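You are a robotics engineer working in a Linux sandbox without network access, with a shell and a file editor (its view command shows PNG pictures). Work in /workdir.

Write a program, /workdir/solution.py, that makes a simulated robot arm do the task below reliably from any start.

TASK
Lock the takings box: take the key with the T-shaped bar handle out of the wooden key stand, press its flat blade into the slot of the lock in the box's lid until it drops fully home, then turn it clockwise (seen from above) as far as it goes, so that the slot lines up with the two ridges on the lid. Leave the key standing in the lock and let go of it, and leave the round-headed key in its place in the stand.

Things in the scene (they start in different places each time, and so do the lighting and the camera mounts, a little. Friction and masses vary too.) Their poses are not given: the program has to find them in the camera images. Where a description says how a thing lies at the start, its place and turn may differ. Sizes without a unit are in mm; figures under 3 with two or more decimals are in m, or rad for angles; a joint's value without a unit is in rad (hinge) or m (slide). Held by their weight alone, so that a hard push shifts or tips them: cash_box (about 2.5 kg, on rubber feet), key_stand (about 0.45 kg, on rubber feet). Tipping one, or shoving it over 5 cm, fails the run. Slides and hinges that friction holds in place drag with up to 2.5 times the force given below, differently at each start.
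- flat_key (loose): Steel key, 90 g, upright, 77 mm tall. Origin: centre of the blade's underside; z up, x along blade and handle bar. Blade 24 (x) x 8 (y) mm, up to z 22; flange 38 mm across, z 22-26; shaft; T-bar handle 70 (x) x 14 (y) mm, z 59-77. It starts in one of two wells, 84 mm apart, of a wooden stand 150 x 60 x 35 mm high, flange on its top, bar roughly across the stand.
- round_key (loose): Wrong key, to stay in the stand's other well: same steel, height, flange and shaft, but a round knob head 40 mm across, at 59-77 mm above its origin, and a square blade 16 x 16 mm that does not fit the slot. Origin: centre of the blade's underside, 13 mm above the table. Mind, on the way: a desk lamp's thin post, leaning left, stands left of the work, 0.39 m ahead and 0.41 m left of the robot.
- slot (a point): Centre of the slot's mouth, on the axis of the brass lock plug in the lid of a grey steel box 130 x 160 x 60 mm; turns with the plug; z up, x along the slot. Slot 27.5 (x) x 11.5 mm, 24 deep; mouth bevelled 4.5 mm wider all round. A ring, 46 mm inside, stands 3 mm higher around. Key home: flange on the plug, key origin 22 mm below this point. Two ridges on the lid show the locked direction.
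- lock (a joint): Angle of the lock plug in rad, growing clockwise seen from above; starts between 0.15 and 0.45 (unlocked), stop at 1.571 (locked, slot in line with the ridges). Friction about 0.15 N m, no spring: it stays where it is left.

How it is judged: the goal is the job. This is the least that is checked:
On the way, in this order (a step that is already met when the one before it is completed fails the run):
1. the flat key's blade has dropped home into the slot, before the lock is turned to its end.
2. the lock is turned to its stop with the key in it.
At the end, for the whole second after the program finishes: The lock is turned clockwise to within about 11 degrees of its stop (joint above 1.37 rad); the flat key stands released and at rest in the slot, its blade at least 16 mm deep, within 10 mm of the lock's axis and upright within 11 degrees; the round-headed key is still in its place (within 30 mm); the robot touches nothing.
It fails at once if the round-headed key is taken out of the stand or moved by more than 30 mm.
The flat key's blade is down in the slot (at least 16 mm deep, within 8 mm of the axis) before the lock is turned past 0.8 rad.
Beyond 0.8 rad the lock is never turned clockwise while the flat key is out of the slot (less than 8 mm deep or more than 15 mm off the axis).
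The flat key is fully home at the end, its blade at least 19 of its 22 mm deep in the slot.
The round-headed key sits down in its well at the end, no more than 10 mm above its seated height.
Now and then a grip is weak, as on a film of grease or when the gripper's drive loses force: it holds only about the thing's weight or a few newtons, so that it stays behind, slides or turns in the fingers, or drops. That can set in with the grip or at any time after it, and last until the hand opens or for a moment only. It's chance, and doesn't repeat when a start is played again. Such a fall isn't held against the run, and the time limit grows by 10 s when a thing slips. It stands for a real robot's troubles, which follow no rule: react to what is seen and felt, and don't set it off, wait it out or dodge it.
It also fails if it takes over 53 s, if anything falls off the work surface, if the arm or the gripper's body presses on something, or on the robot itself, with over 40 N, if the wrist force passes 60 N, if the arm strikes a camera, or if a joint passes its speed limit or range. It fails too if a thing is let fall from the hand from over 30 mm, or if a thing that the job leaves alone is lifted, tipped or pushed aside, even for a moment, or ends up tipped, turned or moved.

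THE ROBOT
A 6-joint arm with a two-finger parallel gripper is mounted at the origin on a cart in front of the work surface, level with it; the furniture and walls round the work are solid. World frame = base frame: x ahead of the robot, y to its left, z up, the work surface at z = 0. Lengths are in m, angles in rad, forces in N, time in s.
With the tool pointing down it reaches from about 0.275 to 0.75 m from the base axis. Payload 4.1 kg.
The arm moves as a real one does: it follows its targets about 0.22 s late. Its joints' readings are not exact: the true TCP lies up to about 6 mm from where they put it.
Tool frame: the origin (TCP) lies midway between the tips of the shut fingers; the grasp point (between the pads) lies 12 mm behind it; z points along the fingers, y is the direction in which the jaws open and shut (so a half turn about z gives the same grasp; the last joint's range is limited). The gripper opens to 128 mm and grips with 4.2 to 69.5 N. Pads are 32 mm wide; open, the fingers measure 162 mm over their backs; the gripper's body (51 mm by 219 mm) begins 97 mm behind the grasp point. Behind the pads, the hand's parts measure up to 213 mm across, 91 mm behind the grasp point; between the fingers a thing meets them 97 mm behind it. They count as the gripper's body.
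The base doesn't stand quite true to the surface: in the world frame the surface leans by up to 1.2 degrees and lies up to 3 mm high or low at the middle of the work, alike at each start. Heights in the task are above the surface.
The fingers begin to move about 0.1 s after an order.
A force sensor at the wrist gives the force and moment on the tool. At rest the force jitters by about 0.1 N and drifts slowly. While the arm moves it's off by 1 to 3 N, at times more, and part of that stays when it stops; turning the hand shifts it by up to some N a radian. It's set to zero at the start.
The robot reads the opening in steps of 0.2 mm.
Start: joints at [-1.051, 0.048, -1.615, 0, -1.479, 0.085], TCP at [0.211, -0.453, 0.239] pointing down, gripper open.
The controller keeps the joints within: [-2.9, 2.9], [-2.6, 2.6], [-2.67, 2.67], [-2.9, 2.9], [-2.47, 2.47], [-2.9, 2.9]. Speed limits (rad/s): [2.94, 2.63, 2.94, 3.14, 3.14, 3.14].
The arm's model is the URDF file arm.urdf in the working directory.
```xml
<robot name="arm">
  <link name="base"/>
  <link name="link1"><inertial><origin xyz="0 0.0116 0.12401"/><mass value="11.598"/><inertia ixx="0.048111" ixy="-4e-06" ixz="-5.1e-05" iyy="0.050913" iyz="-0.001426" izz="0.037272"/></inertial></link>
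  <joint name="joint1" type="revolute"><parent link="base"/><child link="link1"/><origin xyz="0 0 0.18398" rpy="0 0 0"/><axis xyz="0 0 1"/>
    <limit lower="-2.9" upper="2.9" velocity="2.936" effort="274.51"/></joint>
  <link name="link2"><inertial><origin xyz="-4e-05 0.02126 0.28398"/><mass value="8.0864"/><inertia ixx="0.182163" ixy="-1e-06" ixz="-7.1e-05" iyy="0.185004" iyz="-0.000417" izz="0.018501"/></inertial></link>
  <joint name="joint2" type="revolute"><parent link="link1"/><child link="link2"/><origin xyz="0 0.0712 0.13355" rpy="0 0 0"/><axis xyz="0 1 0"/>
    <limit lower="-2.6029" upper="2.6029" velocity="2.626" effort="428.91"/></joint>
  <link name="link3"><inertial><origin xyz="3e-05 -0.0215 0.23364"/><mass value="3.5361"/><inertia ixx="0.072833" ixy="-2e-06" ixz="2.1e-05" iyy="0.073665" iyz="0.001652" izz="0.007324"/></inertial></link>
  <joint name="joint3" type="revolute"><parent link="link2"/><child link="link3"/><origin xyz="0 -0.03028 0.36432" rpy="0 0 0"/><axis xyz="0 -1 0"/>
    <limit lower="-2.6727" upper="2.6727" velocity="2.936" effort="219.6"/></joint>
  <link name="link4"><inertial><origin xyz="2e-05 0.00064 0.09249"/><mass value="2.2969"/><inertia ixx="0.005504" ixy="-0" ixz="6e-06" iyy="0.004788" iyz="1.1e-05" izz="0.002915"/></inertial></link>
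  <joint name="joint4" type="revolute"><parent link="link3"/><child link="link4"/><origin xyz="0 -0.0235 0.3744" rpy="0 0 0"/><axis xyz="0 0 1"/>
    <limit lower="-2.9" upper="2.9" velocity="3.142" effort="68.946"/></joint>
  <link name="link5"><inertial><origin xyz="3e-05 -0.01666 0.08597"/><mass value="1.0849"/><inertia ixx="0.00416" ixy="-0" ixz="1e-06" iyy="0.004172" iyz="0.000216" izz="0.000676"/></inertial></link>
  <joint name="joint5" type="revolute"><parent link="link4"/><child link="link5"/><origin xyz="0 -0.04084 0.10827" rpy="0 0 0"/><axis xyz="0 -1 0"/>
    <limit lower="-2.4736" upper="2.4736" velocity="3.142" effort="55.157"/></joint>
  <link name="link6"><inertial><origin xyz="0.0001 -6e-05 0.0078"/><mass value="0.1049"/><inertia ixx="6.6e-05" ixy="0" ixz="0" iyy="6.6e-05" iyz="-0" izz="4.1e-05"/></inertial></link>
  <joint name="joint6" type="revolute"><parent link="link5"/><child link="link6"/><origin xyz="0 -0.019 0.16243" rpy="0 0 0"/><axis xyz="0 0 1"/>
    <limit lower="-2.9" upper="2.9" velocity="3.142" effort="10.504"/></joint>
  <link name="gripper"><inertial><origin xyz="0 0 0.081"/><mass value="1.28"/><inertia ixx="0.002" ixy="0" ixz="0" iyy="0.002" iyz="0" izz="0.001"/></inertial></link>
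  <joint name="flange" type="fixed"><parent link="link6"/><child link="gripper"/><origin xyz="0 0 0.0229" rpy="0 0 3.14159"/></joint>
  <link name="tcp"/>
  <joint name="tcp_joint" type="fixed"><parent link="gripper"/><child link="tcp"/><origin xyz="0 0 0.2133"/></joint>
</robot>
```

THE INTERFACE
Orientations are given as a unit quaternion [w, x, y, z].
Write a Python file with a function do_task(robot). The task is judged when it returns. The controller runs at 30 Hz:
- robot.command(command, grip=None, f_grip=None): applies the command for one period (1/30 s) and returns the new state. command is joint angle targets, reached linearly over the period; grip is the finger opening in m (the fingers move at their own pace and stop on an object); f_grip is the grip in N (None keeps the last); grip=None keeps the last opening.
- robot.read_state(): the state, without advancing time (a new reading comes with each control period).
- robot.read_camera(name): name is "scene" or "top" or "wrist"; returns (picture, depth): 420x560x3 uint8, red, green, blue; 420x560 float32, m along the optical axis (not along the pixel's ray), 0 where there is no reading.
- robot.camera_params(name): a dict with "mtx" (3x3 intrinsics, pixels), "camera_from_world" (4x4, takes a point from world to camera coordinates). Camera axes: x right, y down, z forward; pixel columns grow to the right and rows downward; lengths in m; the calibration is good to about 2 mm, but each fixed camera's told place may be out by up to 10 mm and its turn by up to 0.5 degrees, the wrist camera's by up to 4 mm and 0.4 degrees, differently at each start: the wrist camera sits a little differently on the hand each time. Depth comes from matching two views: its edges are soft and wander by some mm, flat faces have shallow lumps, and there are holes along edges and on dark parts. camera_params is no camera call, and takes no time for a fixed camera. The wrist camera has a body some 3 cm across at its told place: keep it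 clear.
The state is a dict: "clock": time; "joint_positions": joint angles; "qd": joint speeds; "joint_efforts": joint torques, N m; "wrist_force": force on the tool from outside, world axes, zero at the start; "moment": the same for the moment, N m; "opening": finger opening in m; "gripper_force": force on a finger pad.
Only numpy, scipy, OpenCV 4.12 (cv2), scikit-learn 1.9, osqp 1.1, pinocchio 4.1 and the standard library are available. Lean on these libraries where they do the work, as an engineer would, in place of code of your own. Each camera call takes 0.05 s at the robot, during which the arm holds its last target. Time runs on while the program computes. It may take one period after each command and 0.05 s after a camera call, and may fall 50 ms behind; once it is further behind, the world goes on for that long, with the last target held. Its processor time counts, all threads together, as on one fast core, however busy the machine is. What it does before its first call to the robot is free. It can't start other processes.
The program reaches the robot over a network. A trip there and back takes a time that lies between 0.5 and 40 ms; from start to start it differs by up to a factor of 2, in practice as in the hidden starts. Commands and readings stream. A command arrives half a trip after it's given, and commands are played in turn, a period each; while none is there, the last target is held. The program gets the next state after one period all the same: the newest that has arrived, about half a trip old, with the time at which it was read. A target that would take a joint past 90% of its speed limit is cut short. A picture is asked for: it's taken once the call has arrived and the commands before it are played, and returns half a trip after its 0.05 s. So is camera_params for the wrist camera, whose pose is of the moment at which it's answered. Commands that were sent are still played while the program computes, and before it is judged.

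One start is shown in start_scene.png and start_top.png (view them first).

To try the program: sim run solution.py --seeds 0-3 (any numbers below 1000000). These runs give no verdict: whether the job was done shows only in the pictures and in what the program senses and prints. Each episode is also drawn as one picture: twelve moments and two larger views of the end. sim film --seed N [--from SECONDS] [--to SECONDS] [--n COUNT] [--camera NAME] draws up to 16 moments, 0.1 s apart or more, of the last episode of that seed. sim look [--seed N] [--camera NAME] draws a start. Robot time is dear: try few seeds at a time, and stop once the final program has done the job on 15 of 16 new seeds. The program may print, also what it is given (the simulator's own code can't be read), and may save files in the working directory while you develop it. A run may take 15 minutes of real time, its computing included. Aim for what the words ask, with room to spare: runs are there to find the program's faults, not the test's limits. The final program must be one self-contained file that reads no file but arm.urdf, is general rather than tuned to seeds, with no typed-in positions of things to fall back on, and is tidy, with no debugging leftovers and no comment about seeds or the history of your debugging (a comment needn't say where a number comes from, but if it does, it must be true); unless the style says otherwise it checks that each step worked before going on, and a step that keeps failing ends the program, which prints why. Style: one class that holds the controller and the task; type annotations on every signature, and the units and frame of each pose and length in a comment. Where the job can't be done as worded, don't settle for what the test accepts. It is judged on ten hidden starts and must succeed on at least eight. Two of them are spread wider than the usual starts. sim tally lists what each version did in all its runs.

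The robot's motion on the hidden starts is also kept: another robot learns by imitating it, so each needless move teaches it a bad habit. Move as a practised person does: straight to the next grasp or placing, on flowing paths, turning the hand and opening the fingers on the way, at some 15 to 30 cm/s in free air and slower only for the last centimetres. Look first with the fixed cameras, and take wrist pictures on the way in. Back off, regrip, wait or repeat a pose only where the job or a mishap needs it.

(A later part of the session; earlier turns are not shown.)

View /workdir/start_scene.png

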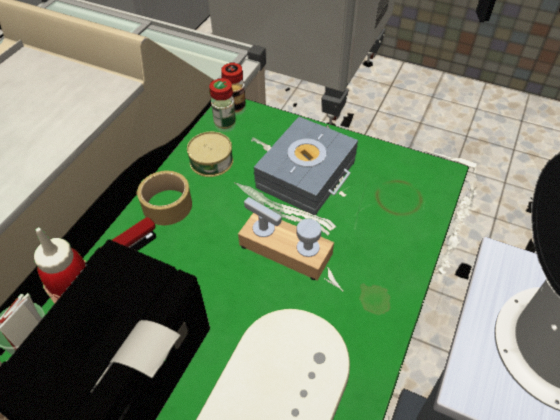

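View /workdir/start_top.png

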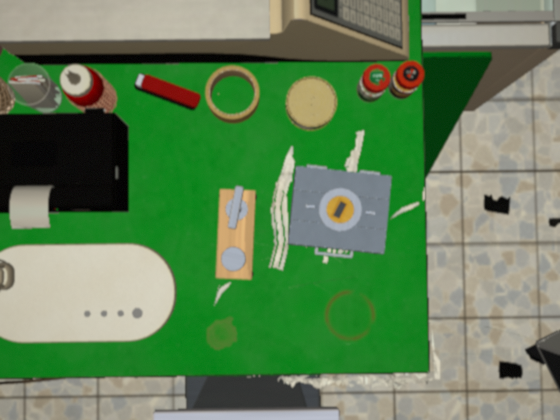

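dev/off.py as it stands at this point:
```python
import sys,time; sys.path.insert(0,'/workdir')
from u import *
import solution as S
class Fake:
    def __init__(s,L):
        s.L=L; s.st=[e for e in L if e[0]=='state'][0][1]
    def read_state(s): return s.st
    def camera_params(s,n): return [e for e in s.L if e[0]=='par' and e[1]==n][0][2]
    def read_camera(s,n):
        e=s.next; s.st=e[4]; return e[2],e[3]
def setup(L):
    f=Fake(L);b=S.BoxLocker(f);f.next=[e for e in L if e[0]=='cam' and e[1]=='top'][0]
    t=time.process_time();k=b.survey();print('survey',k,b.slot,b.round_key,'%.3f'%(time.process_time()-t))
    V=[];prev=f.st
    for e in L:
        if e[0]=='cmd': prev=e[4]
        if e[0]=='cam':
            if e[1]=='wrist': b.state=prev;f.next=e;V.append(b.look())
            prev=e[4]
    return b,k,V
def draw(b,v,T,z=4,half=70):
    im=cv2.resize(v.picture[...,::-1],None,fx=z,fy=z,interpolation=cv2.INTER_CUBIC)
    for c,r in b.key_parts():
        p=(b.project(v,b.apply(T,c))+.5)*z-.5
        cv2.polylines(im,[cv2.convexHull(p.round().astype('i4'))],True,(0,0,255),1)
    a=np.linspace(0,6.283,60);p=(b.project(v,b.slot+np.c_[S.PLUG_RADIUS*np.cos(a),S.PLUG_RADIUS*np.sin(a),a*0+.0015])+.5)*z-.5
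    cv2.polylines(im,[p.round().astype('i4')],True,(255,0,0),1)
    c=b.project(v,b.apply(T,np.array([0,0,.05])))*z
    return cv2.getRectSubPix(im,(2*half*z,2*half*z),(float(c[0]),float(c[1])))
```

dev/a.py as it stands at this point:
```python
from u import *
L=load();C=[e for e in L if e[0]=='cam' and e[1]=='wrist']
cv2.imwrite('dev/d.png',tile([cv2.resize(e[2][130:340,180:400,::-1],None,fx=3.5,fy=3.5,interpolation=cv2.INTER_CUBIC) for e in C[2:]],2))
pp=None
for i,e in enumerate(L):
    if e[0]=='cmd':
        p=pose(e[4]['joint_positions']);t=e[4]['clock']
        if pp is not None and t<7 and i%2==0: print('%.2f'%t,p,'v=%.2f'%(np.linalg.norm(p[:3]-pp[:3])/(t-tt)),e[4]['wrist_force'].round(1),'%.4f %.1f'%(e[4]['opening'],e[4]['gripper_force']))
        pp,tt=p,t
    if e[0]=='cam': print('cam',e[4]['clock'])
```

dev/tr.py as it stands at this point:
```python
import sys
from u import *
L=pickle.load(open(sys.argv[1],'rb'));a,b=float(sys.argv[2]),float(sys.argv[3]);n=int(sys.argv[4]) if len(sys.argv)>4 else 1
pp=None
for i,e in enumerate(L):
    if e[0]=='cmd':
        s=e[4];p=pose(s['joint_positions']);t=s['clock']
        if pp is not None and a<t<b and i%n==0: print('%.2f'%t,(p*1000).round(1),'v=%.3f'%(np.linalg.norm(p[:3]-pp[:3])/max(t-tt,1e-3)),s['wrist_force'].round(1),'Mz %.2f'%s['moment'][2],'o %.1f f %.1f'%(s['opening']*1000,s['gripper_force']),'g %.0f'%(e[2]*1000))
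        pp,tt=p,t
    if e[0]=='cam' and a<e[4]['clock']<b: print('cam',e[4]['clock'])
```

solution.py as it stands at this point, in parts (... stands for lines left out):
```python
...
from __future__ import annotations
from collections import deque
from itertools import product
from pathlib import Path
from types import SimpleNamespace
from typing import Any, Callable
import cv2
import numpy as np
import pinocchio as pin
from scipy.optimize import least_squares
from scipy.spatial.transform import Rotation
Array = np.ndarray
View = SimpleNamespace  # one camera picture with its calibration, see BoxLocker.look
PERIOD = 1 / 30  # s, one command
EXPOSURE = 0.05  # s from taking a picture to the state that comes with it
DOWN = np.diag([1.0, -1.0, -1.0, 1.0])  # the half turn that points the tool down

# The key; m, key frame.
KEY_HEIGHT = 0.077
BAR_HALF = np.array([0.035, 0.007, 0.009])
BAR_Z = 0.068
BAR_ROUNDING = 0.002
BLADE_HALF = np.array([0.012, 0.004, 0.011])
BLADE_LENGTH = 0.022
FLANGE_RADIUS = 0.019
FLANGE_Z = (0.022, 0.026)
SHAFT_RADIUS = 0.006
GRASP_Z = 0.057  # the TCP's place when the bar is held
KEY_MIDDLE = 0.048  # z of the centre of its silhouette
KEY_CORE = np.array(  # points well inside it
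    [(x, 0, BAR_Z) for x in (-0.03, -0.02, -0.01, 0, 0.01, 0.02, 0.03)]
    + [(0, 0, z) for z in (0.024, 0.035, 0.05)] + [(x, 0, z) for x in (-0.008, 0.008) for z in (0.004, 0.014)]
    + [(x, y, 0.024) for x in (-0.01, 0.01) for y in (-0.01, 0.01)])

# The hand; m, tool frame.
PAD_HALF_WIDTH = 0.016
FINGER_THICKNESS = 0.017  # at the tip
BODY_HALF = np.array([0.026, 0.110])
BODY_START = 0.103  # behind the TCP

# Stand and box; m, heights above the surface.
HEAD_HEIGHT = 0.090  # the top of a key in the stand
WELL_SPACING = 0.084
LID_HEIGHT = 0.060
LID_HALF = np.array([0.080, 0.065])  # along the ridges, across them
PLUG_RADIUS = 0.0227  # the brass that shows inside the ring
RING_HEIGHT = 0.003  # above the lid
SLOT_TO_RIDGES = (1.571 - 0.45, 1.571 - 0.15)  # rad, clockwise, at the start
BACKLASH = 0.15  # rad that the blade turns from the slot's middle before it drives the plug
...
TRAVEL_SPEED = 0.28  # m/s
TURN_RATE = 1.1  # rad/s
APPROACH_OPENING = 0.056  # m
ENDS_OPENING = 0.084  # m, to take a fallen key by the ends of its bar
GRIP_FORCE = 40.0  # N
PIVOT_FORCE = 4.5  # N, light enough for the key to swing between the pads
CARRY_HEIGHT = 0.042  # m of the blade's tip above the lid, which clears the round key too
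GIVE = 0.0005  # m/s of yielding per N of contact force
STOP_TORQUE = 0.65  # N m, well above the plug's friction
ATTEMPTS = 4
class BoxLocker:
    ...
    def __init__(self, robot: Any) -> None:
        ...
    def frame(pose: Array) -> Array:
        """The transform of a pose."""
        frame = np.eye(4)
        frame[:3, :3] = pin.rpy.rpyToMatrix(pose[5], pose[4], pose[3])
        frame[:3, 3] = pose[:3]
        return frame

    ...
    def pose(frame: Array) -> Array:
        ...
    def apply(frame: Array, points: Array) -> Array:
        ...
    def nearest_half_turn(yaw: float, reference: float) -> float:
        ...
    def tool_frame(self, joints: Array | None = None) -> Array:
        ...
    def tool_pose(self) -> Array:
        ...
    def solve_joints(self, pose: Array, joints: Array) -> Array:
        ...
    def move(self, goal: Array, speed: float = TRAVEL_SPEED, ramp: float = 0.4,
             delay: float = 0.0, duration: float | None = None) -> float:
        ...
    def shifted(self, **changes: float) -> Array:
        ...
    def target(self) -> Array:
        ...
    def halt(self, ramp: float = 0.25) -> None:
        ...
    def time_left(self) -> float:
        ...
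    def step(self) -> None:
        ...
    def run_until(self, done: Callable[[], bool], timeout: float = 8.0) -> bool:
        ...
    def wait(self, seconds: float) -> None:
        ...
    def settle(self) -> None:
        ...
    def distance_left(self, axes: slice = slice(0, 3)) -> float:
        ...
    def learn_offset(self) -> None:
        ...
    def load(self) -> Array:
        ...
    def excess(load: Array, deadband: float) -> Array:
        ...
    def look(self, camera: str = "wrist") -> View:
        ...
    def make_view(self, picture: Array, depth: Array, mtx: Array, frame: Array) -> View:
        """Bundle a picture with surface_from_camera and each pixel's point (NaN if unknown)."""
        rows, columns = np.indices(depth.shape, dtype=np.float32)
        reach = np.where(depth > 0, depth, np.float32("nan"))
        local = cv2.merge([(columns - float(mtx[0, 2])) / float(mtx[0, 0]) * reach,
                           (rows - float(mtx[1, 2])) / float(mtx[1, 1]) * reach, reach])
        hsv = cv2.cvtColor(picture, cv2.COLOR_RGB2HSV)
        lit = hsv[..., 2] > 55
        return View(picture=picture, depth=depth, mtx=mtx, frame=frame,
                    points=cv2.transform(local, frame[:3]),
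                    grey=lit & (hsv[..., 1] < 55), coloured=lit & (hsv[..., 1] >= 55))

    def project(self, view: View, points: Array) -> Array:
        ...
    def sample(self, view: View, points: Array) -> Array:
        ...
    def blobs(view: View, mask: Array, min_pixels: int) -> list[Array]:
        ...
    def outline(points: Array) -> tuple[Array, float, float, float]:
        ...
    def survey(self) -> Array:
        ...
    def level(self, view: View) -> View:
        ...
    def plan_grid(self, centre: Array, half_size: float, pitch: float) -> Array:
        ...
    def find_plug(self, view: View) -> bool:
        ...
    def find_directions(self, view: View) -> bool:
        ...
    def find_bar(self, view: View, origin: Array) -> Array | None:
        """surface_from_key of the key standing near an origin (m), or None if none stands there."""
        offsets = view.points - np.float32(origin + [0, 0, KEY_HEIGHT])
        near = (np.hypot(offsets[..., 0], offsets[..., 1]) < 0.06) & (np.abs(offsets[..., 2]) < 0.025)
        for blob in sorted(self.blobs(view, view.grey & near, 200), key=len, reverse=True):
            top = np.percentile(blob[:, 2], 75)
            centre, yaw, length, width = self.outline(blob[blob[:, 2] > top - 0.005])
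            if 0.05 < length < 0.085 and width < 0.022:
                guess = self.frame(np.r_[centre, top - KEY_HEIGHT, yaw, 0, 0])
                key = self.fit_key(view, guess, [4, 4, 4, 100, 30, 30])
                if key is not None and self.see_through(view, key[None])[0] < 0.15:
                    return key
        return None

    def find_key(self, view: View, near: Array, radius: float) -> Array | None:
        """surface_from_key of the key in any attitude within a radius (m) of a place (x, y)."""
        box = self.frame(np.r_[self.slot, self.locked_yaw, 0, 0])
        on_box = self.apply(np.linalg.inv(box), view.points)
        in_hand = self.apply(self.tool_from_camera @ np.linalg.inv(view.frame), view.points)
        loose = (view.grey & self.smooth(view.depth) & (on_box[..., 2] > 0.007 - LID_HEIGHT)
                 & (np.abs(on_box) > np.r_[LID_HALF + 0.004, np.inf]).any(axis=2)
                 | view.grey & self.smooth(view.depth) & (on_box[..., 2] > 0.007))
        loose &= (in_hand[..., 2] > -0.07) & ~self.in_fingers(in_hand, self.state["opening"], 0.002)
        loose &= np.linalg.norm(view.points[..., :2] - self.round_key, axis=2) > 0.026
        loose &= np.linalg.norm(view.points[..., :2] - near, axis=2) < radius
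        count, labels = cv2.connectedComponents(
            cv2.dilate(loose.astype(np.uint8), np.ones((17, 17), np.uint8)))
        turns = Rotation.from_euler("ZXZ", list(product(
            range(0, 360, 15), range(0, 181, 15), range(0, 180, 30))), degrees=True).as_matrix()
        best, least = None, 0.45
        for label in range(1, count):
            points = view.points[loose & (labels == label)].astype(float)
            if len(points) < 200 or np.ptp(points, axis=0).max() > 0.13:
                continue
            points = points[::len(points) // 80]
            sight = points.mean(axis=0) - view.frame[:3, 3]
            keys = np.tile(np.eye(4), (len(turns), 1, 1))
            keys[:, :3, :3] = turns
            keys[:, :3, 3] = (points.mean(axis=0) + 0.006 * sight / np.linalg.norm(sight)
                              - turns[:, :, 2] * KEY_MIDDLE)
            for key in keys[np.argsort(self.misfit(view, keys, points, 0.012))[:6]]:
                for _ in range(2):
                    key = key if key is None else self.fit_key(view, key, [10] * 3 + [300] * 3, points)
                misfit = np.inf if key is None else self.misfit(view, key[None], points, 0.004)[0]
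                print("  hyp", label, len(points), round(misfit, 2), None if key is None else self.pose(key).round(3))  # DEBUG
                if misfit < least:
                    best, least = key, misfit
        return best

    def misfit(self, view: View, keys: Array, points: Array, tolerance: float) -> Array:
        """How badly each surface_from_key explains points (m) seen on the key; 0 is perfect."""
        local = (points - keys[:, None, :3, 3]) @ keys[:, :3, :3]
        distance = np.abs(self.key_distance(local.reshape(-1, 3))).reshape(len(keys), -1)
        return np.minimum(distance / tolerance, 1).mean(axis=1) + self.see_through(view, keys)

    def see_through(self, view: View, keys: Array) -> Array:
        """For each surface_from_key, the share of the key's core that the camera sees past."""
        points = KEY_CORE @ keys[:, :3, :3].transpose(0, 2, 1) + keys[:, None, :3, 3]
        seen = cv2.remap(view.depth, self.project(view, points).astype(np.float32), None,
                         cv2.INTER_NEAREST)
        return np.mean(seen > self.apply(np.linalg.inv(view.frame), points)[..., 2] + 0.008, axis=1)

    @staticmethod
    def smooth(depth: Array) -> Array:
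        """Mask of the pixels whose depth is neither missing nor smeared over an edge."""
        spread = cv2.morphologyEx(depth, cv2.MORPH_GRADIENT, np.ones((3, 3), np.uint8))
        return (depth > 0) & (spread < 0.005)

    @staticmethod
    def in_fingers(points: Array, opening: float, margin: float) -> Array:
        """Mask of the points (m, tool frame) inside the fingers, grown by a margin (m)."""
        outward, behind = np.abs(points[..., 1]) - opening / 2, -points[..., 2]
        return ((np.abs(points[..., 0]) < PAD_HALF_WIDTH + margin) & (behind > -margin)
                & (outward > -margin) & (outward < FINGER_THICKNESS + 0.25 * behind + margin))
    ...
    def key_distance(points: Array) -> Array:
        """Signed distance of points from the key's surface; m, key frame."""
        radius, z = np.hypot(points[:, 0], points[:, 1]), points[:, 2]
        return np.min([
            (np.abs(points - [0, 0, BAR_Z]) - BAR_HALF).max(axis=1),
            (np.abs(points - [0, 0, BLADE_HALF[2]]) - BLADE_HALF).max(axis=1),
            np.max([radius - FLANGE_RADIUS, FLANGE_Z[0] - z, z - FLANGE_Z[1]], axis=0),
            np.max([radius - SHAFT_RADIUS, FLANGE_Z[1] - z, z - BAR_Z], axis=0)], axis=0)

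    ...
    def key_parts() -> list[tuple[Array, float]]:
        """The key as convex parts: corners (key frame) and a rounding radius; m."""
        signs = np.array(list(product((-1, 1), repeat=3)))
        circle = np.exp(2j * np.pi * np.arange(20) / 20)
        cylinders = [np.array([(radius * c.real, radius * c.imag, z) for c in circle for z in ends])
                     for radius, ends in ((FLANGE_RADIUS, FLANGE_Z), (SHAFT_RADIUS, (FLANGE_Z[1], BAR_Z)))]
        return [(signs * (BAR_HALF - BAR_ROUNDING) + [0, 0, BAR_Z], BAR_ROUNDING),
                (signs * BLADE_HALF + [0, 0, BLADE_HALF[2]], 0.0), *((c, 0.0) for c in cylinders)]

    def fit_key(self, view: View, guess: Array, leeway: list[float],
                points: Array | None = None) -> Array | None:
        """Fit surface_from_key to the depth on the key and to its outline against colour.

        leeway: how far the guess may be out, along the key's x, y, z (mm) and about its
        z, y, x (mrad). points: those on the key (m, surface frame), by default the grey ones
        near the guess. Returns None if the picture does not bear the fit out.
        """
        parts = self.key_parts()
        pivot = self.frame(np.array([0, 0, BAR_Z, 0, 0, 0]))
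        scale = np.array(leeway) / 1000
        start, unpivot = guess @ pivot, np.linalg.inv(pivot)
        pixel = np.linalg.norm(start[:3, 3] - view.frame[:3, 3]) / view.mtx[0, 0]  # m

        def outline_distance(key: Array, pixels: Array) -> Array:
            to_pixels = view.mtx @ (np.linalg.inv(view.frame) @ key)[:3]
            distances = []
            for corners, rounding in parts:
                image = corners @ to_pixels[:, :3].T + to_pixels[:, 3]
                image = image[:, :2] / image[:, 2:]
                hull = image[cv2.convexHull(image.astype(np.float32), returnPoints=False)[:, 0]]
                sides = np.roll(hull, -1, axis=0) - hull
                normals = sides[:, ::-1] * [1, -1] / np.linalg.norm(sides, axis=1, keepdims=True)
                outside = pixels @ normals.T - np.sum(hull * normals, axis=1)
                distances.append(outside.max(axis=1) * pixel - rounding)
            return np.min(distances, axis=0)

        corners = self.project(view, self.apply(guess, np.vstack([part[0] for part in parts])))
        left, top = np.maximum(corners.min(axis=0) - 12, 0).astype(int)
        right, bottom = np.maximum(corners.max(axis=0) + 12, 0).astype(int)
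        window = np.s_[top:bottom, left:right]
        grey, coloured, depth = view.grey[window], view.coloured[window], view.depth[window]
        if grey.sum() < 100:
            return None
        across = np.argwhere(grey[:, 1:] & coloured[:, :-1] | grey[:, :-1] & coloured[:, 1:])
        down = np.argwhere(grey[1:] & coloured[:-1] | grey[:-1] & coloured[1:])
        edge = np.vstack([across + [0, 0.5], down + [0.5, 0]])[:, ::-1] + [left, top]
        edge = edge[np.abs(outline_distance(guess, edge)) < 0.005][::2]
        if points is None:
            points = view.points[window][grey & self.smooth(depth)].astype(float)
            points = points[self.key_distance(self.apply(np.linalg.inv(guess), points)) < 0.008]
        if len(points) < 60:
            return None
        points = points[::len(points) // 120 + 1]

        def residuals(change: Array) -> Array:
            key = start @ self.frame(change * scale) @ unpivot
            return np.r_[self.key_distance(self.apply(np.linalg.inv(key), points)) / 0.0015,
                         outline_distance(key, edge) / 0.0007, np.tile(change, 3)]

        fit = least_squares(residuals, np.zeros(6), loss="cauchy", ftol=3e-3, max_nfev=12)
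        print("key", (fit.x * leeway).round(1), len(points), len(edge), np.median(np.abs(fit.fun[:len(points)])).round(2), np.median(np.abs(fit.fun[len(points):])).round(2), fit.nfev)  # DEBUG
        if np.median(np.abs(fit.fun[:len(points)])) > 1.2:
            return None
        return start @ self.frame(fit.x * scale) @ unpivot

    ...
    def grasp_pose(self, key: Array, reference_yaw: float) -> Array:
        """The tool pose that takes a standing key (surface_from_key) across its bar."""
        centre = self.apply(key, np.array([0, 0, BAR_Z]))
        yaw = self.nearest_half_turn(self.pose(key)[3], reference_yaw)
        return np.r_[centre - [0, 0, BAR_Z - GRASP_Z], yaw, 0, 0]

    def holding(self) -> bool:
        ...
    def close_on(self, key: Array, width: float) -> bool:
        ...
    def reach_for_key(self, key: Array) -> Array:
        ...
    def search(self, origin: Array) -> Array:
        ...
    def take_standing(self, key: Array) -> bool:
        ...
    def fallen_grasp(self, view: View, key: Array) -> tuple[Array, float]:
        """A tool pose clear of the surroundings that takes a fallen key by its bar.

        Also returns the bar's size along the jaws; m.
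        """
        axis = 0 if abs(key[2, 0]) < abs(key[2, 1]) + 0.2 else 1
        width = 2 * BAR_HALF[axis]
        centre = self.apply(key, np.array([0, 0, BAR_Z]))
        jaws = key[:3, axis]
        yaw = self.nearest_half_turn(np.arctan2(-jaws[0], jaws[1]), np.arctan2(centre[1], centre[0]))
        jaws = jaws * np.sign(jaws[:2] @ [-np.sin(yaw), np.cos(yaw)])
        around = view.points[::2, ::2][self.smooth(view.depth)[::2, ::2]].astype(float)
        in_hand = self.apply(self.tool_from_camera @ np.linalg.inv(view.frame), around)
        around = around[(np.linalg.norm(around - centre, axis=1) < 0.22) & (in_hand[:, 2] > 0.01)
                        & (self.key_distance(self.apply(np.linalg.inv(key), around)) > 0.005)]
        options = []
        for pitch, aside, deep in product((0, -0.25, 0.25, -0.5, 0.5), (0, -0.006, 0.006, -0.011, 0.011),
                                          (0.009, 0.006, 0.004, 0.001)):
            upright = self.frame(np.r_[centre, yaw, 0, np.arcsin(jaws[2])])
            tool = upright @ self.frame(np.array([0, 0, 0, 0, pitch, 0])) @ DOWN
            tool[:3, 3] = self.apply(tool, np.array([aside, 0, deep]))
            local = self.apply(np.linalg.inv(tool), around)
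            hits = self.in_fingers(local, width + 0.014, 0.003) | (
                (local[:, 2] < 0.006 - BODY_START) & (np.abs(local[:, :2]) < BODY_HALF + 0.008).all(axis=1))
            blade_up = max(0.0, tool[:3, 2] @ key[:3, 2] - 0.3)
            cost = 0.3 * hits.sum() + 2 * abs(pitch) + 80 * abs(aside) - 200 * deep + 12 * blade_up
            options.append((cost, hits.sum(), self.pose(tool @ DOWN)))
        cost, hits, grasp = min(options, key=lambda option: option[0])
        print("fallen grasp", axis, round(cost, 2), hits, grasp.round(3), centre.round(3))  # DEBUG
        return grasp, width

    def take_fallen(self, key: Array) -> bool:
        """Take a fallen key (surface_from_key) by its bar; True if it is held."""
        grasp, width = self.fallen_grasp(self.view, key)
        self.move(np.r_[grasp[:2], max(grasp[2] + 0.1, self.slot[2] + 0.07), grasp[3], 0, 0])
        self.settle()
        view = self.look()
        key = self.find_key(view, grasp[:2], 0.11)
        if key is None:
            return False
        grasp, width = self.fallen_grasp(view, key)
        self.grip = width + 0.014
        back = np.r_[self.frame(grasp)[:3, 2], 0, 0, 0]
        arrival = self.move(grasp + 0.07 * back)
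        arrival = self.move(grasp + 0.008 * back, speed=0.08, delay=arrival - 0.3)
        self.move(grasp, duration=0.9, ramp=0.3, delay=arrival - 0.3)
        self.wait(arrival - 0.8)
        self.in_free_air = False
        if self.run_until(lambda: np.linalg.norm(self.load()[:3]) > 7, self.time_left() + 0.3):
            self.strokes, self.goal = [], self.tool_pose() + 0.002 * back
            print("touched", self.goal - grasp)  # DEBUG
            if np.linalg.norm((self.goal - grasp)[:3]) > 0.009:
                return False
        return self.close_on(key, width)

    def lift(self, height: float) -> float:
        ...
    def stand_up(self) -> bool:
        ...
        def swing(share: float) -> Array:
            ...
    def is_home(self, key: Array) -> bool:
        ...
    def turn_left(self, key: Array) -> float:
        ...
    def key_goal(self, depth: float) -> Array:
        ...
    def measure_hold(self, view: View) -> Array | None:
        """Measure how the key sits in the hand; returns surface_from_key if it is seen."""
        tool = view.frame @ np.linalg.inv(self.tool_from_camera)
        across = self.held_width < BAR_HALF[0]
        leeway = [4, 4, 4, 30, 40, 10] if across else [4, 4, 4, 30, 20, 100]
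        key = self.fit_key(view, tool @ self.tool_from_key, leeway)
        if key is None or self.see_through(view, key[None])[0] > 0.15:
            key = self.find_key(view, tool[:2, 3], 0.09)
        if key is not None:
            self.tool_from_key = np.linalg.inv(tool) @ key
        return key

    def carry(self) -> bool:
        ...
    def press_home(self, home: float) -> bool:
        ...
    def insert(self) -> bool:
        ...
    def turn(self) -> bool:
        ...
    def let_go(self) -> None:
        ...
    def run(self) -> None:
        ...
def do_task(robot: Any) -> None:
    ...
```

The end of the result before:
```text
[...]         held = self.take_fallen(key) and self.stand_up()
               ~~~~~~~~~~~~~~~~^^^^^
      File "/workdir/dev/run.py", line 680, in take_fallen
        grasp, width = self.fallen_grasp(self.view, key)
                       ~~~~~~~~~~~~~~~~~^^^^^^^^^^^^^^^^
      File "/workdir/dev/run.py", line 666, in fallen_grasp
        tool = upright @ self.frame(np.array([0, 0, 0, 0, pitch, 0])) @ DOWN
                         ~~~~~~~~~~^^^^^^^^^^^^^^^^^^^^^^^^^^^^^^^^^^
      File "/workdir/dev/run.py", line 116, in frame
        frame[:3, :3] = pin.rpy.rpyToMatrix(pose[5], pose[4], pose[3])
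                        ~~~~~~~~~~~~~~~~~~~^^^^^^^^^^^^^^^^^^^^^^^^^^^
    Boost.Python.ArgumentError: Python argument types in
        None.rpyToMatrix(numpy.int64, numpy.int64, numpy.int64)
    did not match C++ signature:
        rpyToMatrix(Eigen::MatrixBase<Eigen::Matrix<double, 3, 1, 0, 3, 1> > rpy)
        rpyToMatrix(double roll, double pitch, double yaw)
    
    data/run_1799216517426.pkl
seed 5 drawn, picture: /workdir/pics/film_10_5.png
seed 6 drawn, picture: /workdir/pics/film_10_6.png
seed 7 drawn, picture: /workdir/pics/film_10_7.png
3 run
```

```bash
cd /workdir; wc -l solution.py; sed -i 's/pin.rpy.rpyToMatrix(pose\[5\], pose\[4\], pose\[3\])/pin.rpy.rpyToMatrix(*map(float, pose[:2:-1]))/' solution.py
cat > dev/a.py <<'E'
from off import *
import io,contextlib
ims=[]
for f in runs()[-3:]:
    L=pickle.load(open(f,'rb'))
    with contextlib.redirect_stdout(io.StringIO()):
        b,k,V=setup(L);b.find_plug(V[0]);b.find_directions(V[0])
        v=V[-1];T=b.find_key(v,b.slot[:2],.25)
    ims.append(cv2.resize(v.picture[...,::-1],(560,420)));ims.append(draw(b,v,T,4,70)[70:490]);
    z=cv2.applyColorMap(np.clip(np.nan_to_num(v.points[...,2])/.11*255,0,255).astype('u1'),cv2.COLORMAP_TURBO);z[~(v.grey&b.smooth(v.depth))]//=3
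    c=b.project(v,b.apply(T,np.array([0,0,.05])))*4
    ims.append(cv2.getRectSubPix(cv2.resize(z,None,fx=4,fy=4,interpolation=0),(560,420),(float(c[0]),float(c[1]))))
cv2.imwrite('dev/d.png',tile(ims,3))
E
python dev/a.py; python dev/tr.py data/run_1799216515596.pkl 5.2 6.8
```

View /workdir/dev/d.png

```text
906 solution.py
5.22 [ 525.  -151.   158.9 -319. ] v=0.226 [-5.4 -1.1 -1.5] Mz -0.09 o 13.8 f 40.1 g 16
5.26 [ 526.8 -157.8  158.7 -307.7] v=0.210 [-4.6 -0.2 -2.1] Mz -0.09 o 13.8 f 40.1 g 16
5.29 [ 528.4 -163.8  158.3 -297.4] v=0.189 [-4.  -0.6 -0.3] Mz -0.09 o 14.6 f 0.0 g 16
5.33 [ 529.9 -169.3  157.9 -288.3] v=0.170 [-3.8 -1.  -1.2] Mz -0.09 o 15.5 f 0.0 g 16
5.36 [ 531.1 -174.   157.4 -280.1] v=0.147 [-2.6 -0.5 -1.5] Mz -0.08 o 16.1 f 0.0 g 16
5.39 [ 532.  -178.   156.7 -273.2] v=0.123 [-3.4 -1.5 -0.2] Mz -0.11 o 16.3 f 0.0 g 0
5.42 [ 532.6 -181.2  155.9 -267.3] v=0.101 [-4.1 -1.3  0.1] Mz -0.09 o 16.4 f 0.0 g 0
cam 5.4917
5.79 [ 534.3 -189.4  147.1 -242.8] v=0.033 [-5.  -0.3  0.1] Mz -0.10 o 0.4 f 0.0 g 0
5.83 [ 534.4 -189.6  147.  -242.5] v=0.005 [-4.9 -0.2  0.1] Mz -0.10 o 0.4 f 0.0 g 56
5.86 [ 534.5 -189.7  146.9 -242.4] v=0.006 [-4.9 -0.  -0. ] Mz -0.09 o 0.4 f 0.0 g 56
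5.89 [ 534.7 -189.9  146.7 -242.3] v=0.010 [-4.4 -0.4 -0. ] Mz -0.10 o 0.4 f 0.0 g 56
5.92 [ 535.1 -190.1  146.4 -242.4] v=0.015 [-4.7  0.1  0.5] Mz -0.09 o 1.3 f 0.0 g 56
5.96 [ 535.4 -190.3  145.9 -242.4] v=0.019 [-4.5 -0.1  0.6] Mz -0.10 o 5.1 f 0.0 g 56
5.99 [ 535.6 -190.3  145.1 -242.5] v=0.024 [-4.5  0.5  0.2] Mz -0.10 o 10.6 f 0.0 g 56
6.03 [ 535.6 -190.3  144.1 -242.5] v=0.030 [-4.7 -0.8 -0.1] Mz -0.10 o 16.8 f 0.0 g 56
6.06 [ 535.3 -190.2  142.9 -242.5] v=0.036 [-4.7 -0.1  0.3] Mz -0.11 o 23.4 f 0.0 g 56
6.09 [ 535.  -190.2  141.7 -242.6] v=0.036 [-5.2 -0.6  1. ] Mz -0.09 o 30.2 f 0.0 g 56
6.12 [ 534.6 -190.1  140.7 -242.6] v=0.034 [-4.9 -0.3 -0. ] Mz -0.10 o 37.2 f 0.0 g 56
6.16 [ 534.3 -190.   139.8 -242.6] v=0.029 [-4.7  0.1 -0.4] Mz -0.10 o 44.2 f 0.0 g 56
6.19 [ 534.  -190.1  139.1 -242.5] v=0.021 [-5.1 -0.  -0.2] Mz -0.10 o 50.1 f 0.0 g 56
6.22 [ 533.9 -190.2  138.7 -242.6] v=0.014 [-4.8 -0.2  0.1] Mz -0.08 o 53.1 f 0.0 g 56
6.26 [ 534.  -190.3  138.5 -242.7] v=0.006 [-4.7  0.1  0.1] Mz -0.12 o 54.6 f 0.0 g 56
6.29 [ 534.  -190.4  138.5 -242.8] v=0.004 [-4.4 -0.   0.4] Mz -0.10 o 55.4 f 0.0 g 56
6.33 [ 534.1 -190.4  138.5 -242.7] v=0.002 [-4.5 -0.  -0. ] Mz -0.10 o 55.6 f 0.0 g 56
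6.36 [ 534.1 -190.5  138.5 -242.9] v=0.002 [-4.5  0.1  0.1] Mz -0.11 o 55.8 f 0.0 g 56
6.39 [ 534.1 -190.5  138.6 -242.9] v=0.003 [-4.7  0.   0.1] Mz -0.10 o 55.9 f 0.0 g 56
6.42 [ 534.2 -190.6  138.8 -242.9] v=0.006 [-4.5  0.2 -0.1] Mz -0.09 o 55.9 f 0.0 g 56
6.46 [ 534.2 -190.6  139.1 -242.9] v=0.009 [-4.5 -0.3 -0.3] Mz -0.10 o 55.9 f 0.0 g 56
6.49 [ 534.1 -190.6  139.6 -242.9] v=0.016 [-4.8  0.2 -0.3] Mz -0.09 o 55.9 f 0.0 g 56
6.53 [ 534.1 -190.6  140.3 -242.9] v=0.022 [-5.1 -0.2 -0.5] Mz -0.10 o 55.9 f 0.0 g 56
6.56 [ 534.1 -190.6  141.3 -242.9] v=0.028 [-5.1 -0.5 -0.3] Mz -0.10 o 55.9 f 0.0 g 56
6.59 [ 534.2 -190.7  142.3 -242.9] v=0.032 [-4.9 -0.6 -0.6] Mz -0.09 o 55.9 f 0.0 g 56
6.62 [ 534.3 -190.7  143.5 -242.9] v=0.036 [-4.9 -0.9 -0.6] Mz -0.08 o 55.9 f 0.0 g 56
6.66 [ 534.5 -190.7  144.8 -242.8] v=0.038 [-5.2 -0.2 -0.2] Mz -0.09 o 55.9 f 0.0 g 56
6.69 [ 534.6 -190.8  146.  -242.8] v=0.038 [-4.5 -0.1 -0.1] Mz -0.09 o 55.9 f 0.0 g 56
6.72 [ 534.7 -190.8  147.3 -242.8] v=0.037 [-4.2  0.4 -0. ] Mz -0.10 o 55.9 f 0.0 g 56
6.76 [ 534.8 -190.8  148.4 -242.7] v=0.034 [-4.3 -0.1 -0.4] Mz -0.09 o 55.9 f 0.0 g 56
6.79 [ 534.9 -190.8  149.4 -242.7] v=0.031 [-4.3 -0.3  0.8] Mz -0.09 o 55.9 f 0.0 g 56
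```

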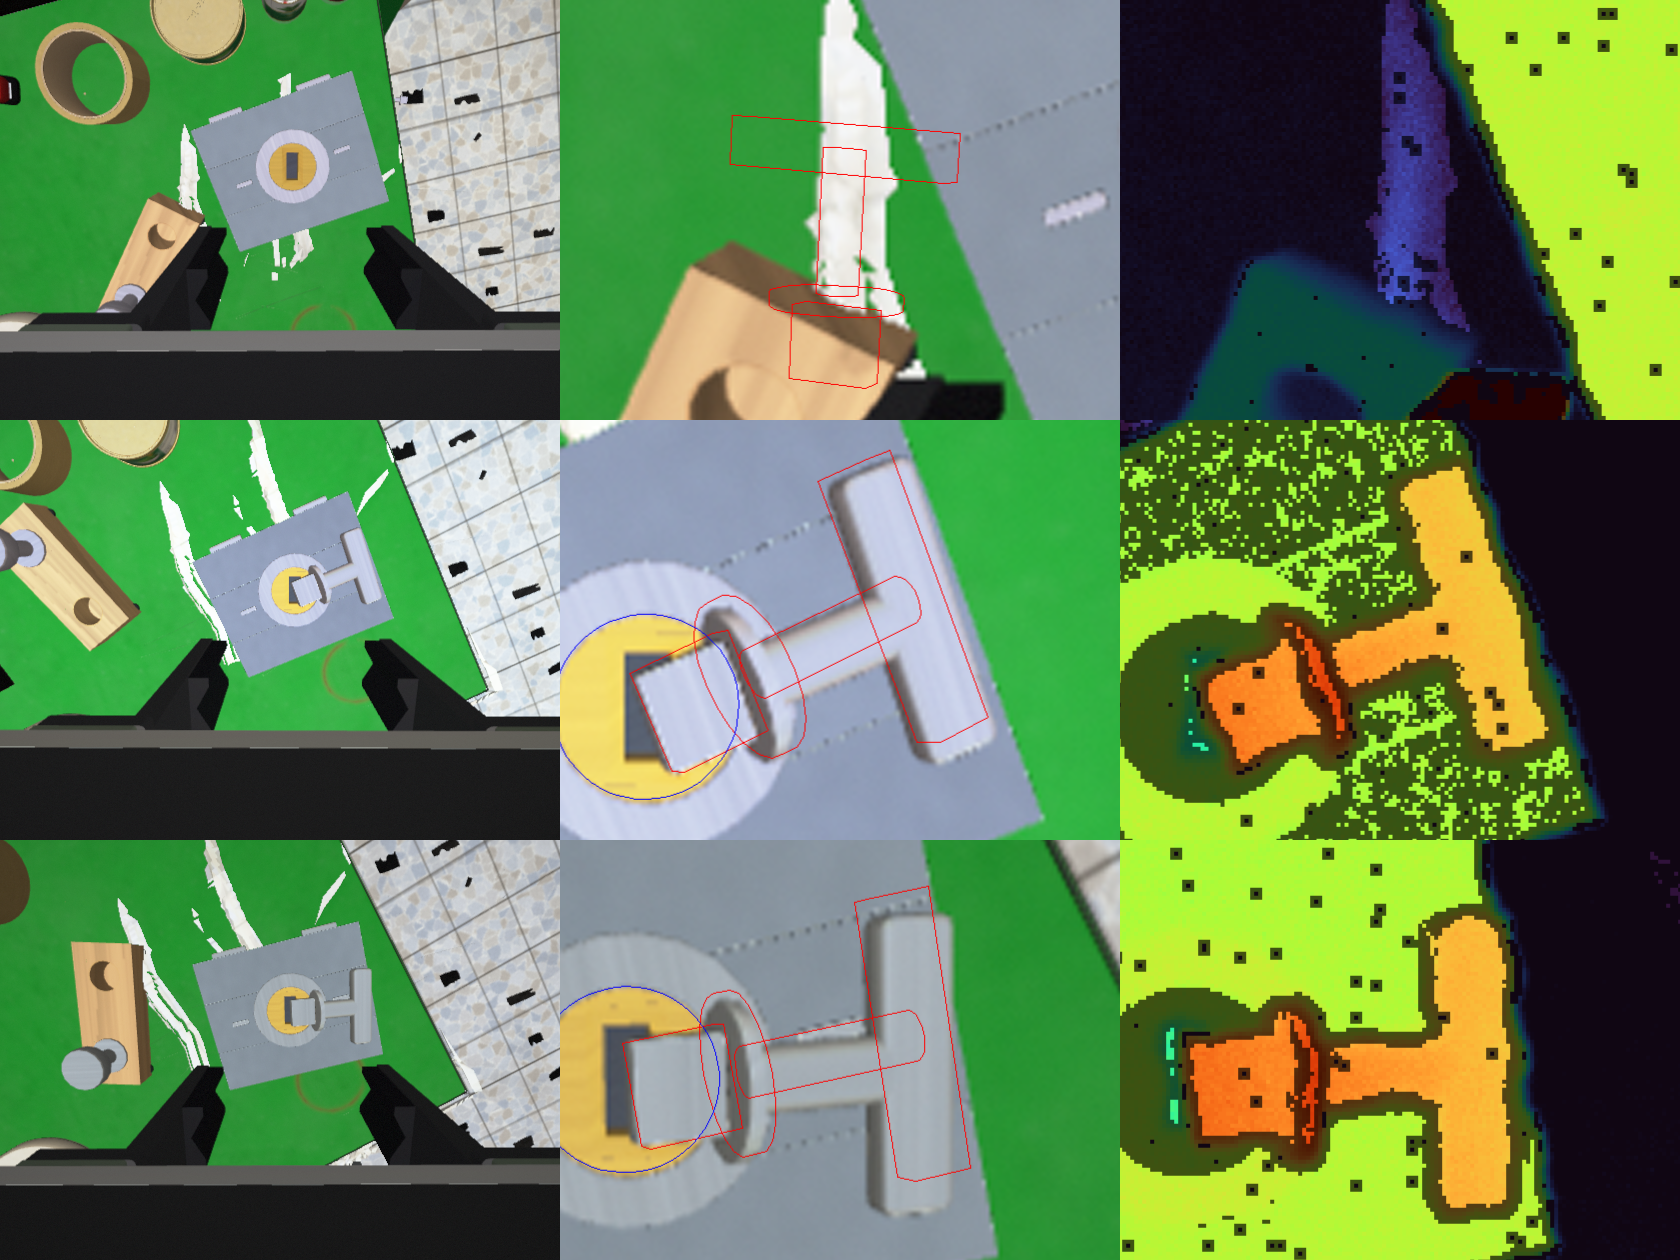

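```bash
cd /workdir; python - <<'E'
s=open('solution.py').read()
def rep(a,b):
    global s
    assert s.count(a)==1,a
    s=s.replace(a,b)
rep('''        hsv = cv2.cvtColor(picture, cv2.COLOR_RGB2HSV)
        lit = hsv[..., 2] > 55
        return View(picture=picture, depth=depth, mtx=mtx, frame=frame,
                    points=cv2.transform(local, frame[:3]),
                    grey=lit & (hsv[..., 1] < 55), coloured=lit & (hsv[..., 1] >= 55))
''','''        warm = np.maximum(picture[..., 0], picture[..., 1])
        lit, tinted = warm > 55, picture[..., 2] < np.float32(0.78) * warm  # wood, brass, green
        return View(picture=picture, depth=depth, mtx=mtx, frame=frame,
                    points=cv2.transform(local, frame[:3]),
                    grey=lit & ~tinted, coloured=lit & tinted)
''')
a=s.index("    def find_key(");b=s.index("    def misfit(")
s=s[:a]+'''    def find_key(self, view: View, near: Array, radius: float) -> Array | None:
        """surface_from_key of the key in any attitude within a radius (m) of a place (x, y)."""
        box = self.frame(np.r_[self.slot, self.locked_yaw, 0, 0])
        on_box = self.apply(np.linalg.inv(box), view.points)
        over_lid = (np.abs(on_box[..., :2]) < LID_HALF + 0.004).all(axis=2)
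        height = on_box[..., 2] + np.where(over_lid, 0, LID_HEIGHT)
        in_hand = self.apply(self.tool_from_camera @ np.linalg.inv(view.frame), view.points)
        loose = (view.grey & self.smooth(view.depth) & (height > 0.009) & (in_hand[..., 2] > -0.07)
                 & ~self.in_fingers(in_hand, self.state["opening"], 0.002)
                 & (np.linalg.norm(view.points[..., :2] - self.round_key, axis=2) > 0.026)
                 & (np.linalg.norm(view.points[..., :2] - near, axis=2) < radius))
        count, labels = cv2.connectedComponents(
            cv2.dilate(loose.astype(np.uint8), np.ones((15, 15), np.uint8)))
        best, least = None, 0.4
        for label in range(1, count):
            blob = loose & (labels == label)
            if blob.sum() < 250 or np.percentile(height[blob], 95) < 0.018:
                continue
            points = view.points[blob].astype(float)
            points = points[::len(points) // 120]
            sight = points.mean(axis=0) - view.frame[:3, 3]
            keys = np.tile(np.eye(4), (len(ATTITUDES), 1, 1))
            keys[:, :3, :3] = ATTITUDES
            keys[:, :3, 3] = (points.mean(axis=0) + 0.006 * sight / np.linalg.norm(sight)
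                              - ATTITUDES[:, :, 2] * KEY_MIDDLE)
            for guess in keys[np.argsort(self.misfit(view, keys, points[::3], 0.012))[:8]]:
                key = self.fit_points(view, guess, points)
                misfit = self.misfit(view, key[None], points, 0.004)[0]
                print("  hyp", label, blob.sum(), round(misfit, 2), self.pose(key).round(3))  # DEBUG
                if misfit < least:
                    best, least = key, misfit
        return best

    def fit_points(self, view: View, guess: Array, points: Array) -> Array:
        """Fit surface_from_key, from a rough guess, to points (m) seen on the key."""
        sight = points - view.frame[:3, 3]
        in_front = points - 0.004 * sight / np.linalg.norm(sight, axis=1, keepdims=True)

        def residuals(change: Array) -> Array:
            key_from_surface = np.linalg.inv(self.nudged(guess, change))
            on, before = self.key_distance(
                self.apply(key_from_surface, np.vstack([points, in_front]))).reshape(2, -1)
            return np.r_[on, np.minimum(before - 0.001, 0)]

        fit = least_squares(residuals, np.zeros(6), loss="cauchy", f_scale=0.003, ftol=1e-3,
                            x_scale=[0.005] * 3 + [0.15] * 3, max_nfev=25)
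        return self.nudged(guess, fit.x)

    def nudged(self, key: Array, change: Array) -> Array:
        """surface_from_key changed by a small pose in the key's axes, about the bar's centre."""
        step = self.frame(change)
        step[:3, 3] += BAR_CENTRE - step[:3, :3] @ BAR_CENTRE
        return key @ step

'''+s[b:]
rep('''    def fit_key(self, view: View, guess: Array, leeway: list[float],
                points: Array | None = None) -> Array | None:''','''    def fit_key(self, view: View, guess: Array, leeway: list[float]) -> Array | None:''')
rep('''        z, y, x (mrad). points: those on the key (m, surface frame), by default the grey ones
        near the guess. Returns None if the picture does not bear the fit out.
''','''        z, y, x (mrad). Returns None if the picture does not bear the fit out.
''')
rep('''        if points is None:
            points = view.points[window][grey & self.smooth(depth)].astype(float)
            points = points[self.key_distance(self.apply(np.linalg.inv(guess), points)) < 0.008]
''','''        points = view.points[window][grey & self.smooth(depth)].astype(float)
        points = points[self.key_distance(self.apply(np.linalg.inv(guess), points)) < 0.008]
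''')
rep('''        pivot = self.frame(np.array([0, 0, BAR_Z, 0, 0, 0]))
        scale = np.array(leeway) / 1000
        start, unpivot = guess @ pivot, np.linalg.inv(pivot)
        pixel = np.linalg.norm(start[:3, 3] - view.frame[:3, 3]) / view.mtx[0, 0]  # m
''','''        scale = np.array(leeway) / 1000
        pixel = np.linalg.norm(self.apply(guess, BAR_CENTRE) - view.frame[:3, 3]) / view.mtx[0, 0]  # m
''')
rep("key = start @ self.frame(change * scale) @ unpivot","key = self.nudged(guess, change * scale)")
rep('''        if np.median(np.abs(fit.fun[:len(points)])) > 1.2:
            return None
        return start @ self.frame(fit.x * scale) @ unpivot
''','''        key = self.nudged(guess, fit.x * scale)
        return key if self.misfit(view, key[None], points, 0.004)[0] < 0.4 else None
''')
rep('''                key = self.fit_key(view, guess, [4, 4, 4, 100, 30, 30])
                if key is not None and self.see_through(view, key[None])[0] < 0.15:
                    return key
''','''                return self.fit_key(view, guess, [4, 4, 4, 100, 30, 30])
''')
rep("if key is None or self.see_through(view, key[None])[0] > 0.15:","if key is None:")
rep("BAR_Z = 0.068\n","BAR_Z = 0.068\nBAR_CENTRE = np.array([0, 0, BAR_Z])\n")
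s=s.replace("np.array([0, 0, BAR_Z]))","BAR_CENTRE)").replace("BAR_CENTRE = BAR_CENTRE)","BAR_CENTRE = np.array([0, 0, BAR_Z])")
s=s.replace("points - [0, 0, BAR_Z]","points - BAR_CENTRE").replace("+ [0, 0, BAR_Z],","+ BAR_CENTRE,")
rep("\n# The hand; m, tool frame.",'''ATTITUDES = Rotation.from_euler(  # surface_from_key rotations to start a search from
    "ZXZ", list(product(range(0, 360, 15), range(0, 181, 15), range(0, 180, 30))), degrees=True).as_matrix()

# The hand; m, tool frame.''')
open('solution.py','w').write(s)
E
sed -i 's/        v=V\[-1\];T=b.find_key(v,b.slot\[:2\],.25)/    v=V[-1];t=time.process_time();T=b.find_key(v,b.slot[:2],.25);print(time.process_time()-t)\n    if T is None: T=np.eye(4)/' dev/a.py; python dev/a.py
```

View /workdir/dev/d.png

```bash
cd /workdir; sim film --seed 6 --from 5.2 --to 6.8 --n 12
```

```text
0.09616825699999998
  hyp 6 2009 0.17 [ 0.446 -0.162  0.08  -0.143  0.01   1.8  ]
  hyp 6 2009 0.17 [ 0.446 -0.162  0.08  -0.143  0.01   1.8  ]
  hyp 6 2009 0.17 [ 0.446 -0.162  0.08  -0.143  0.01   1.8  ]
  hyp 6 2009 0.97 [ 0.444 -0.167  0.054 -0.088 -0.015  1.154]
  hyp 6 2009 0.17 [ 0.446 -0.162  0.08  -0.143  0.01   1.8  ]
  hyp 6 2009 0.97 [ 0.446 -0.166  0.055 -0.208  0.014  1.174]
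  hyp 6 2009 0.17 [ 0.446 -0.162  0.08   3.    -0.01  -1.8  ]
  hyp 6 2009 0.17 [ 0.446 -0.162  0.08   2.999 -0.01  -1.8  ]
0.37708734499999985
  hyp 4 2124 0.19 [ 0.416 -0.183  0.082 -0.483  0.012  1.795]
  hyp 4 2124 0.19 [ 0.416 -0.183  0.082 -0.483  0.012  1.795]
  hyp 4 2124 0.19 [ 0.416 -0.183  0.082 -0.483  0.012  1.795]
  hyp 4 2124 0.84 [ 0.425 -0.183  0.068 -0.692 -0.038  1.375]
  hyp 4 2124 0.19 [ 0.416 -0.183  0.082  2.659 -0.012 -1.795]
  hyp 4 2124 0.25 [ 0.419 -0.183  0.082 -0.545  0.022  1.793]
  hyp 4 2124 0.93 [ 0.416 -0.185  0.059 -0.465 -0.01   1.211]
  hyp 4 2124 0.47 [ 0.417 -0.183  0.081  2.737 -0.368 -1.712]
0.39346231799999964
```

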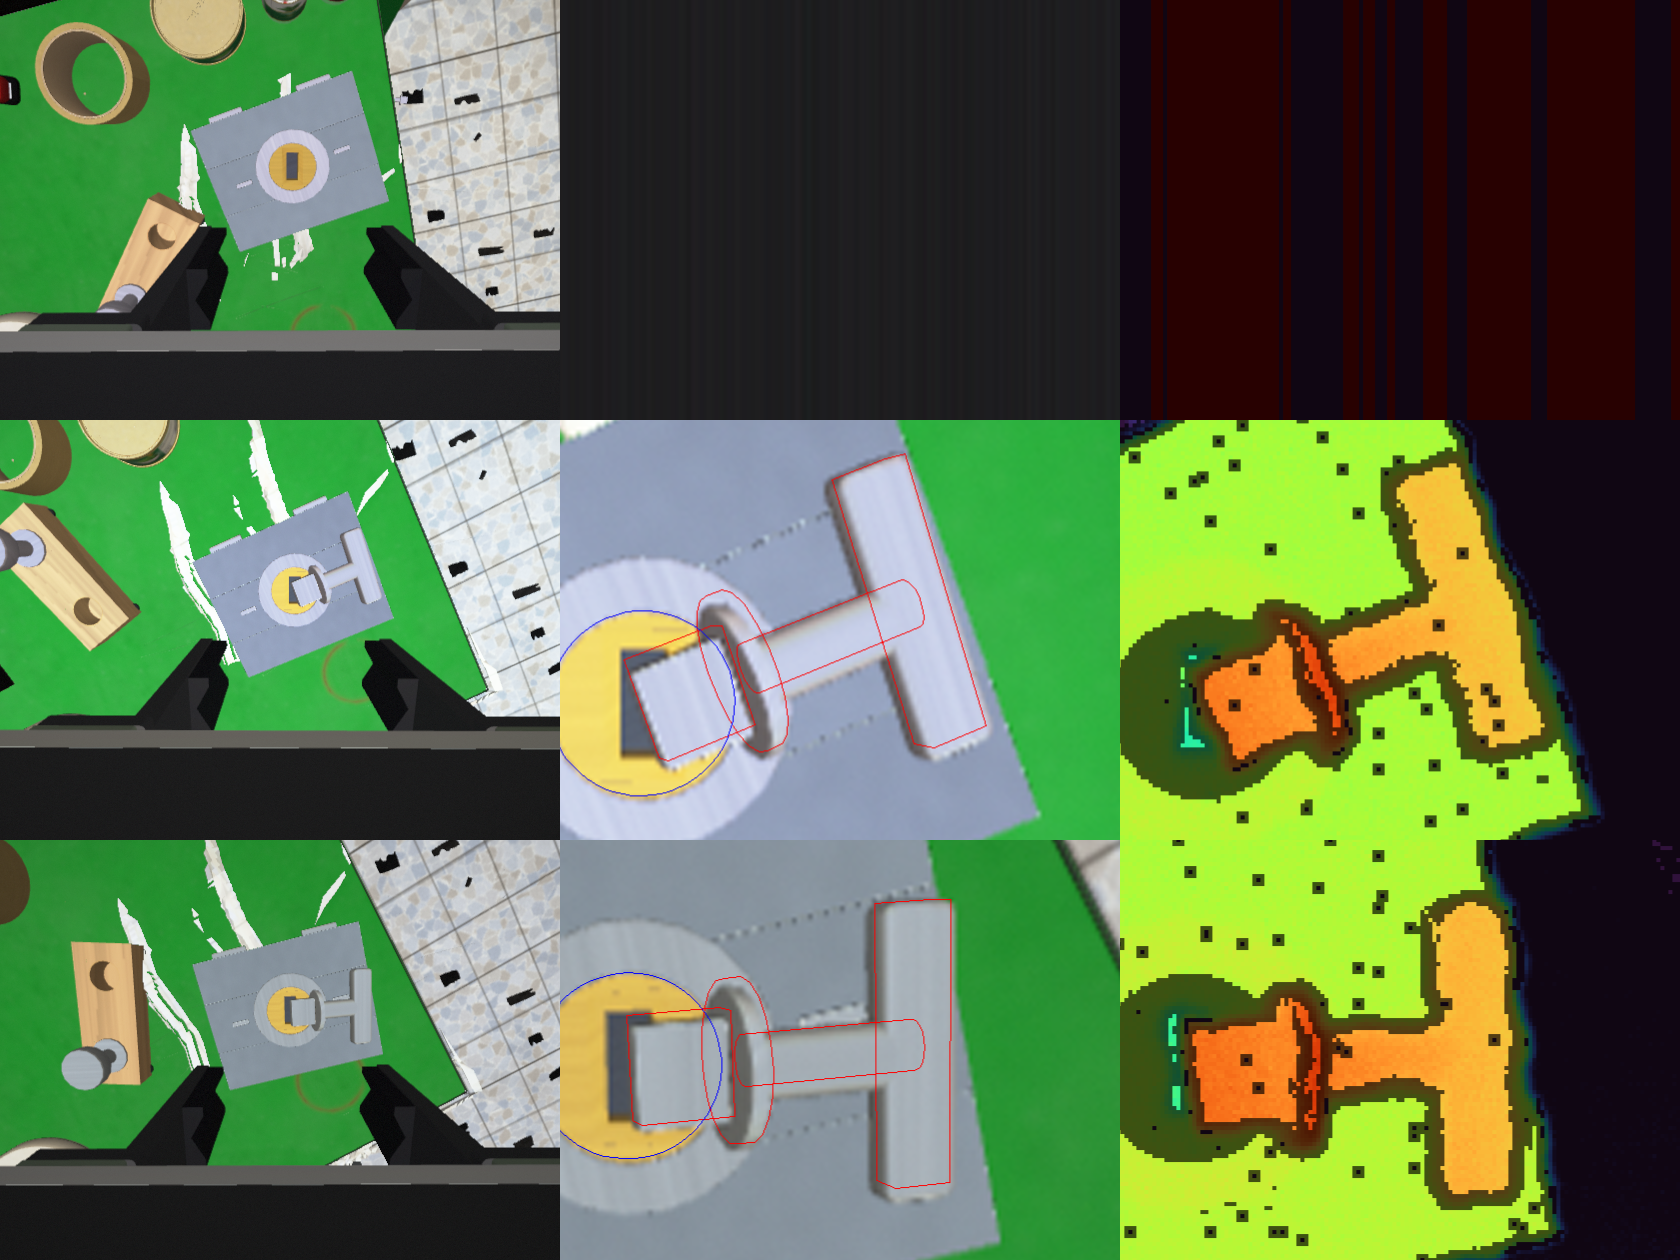

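```text
picture: /workdir/pics/part_0_6.png
```

View /workdir/pics/part_0_6.png

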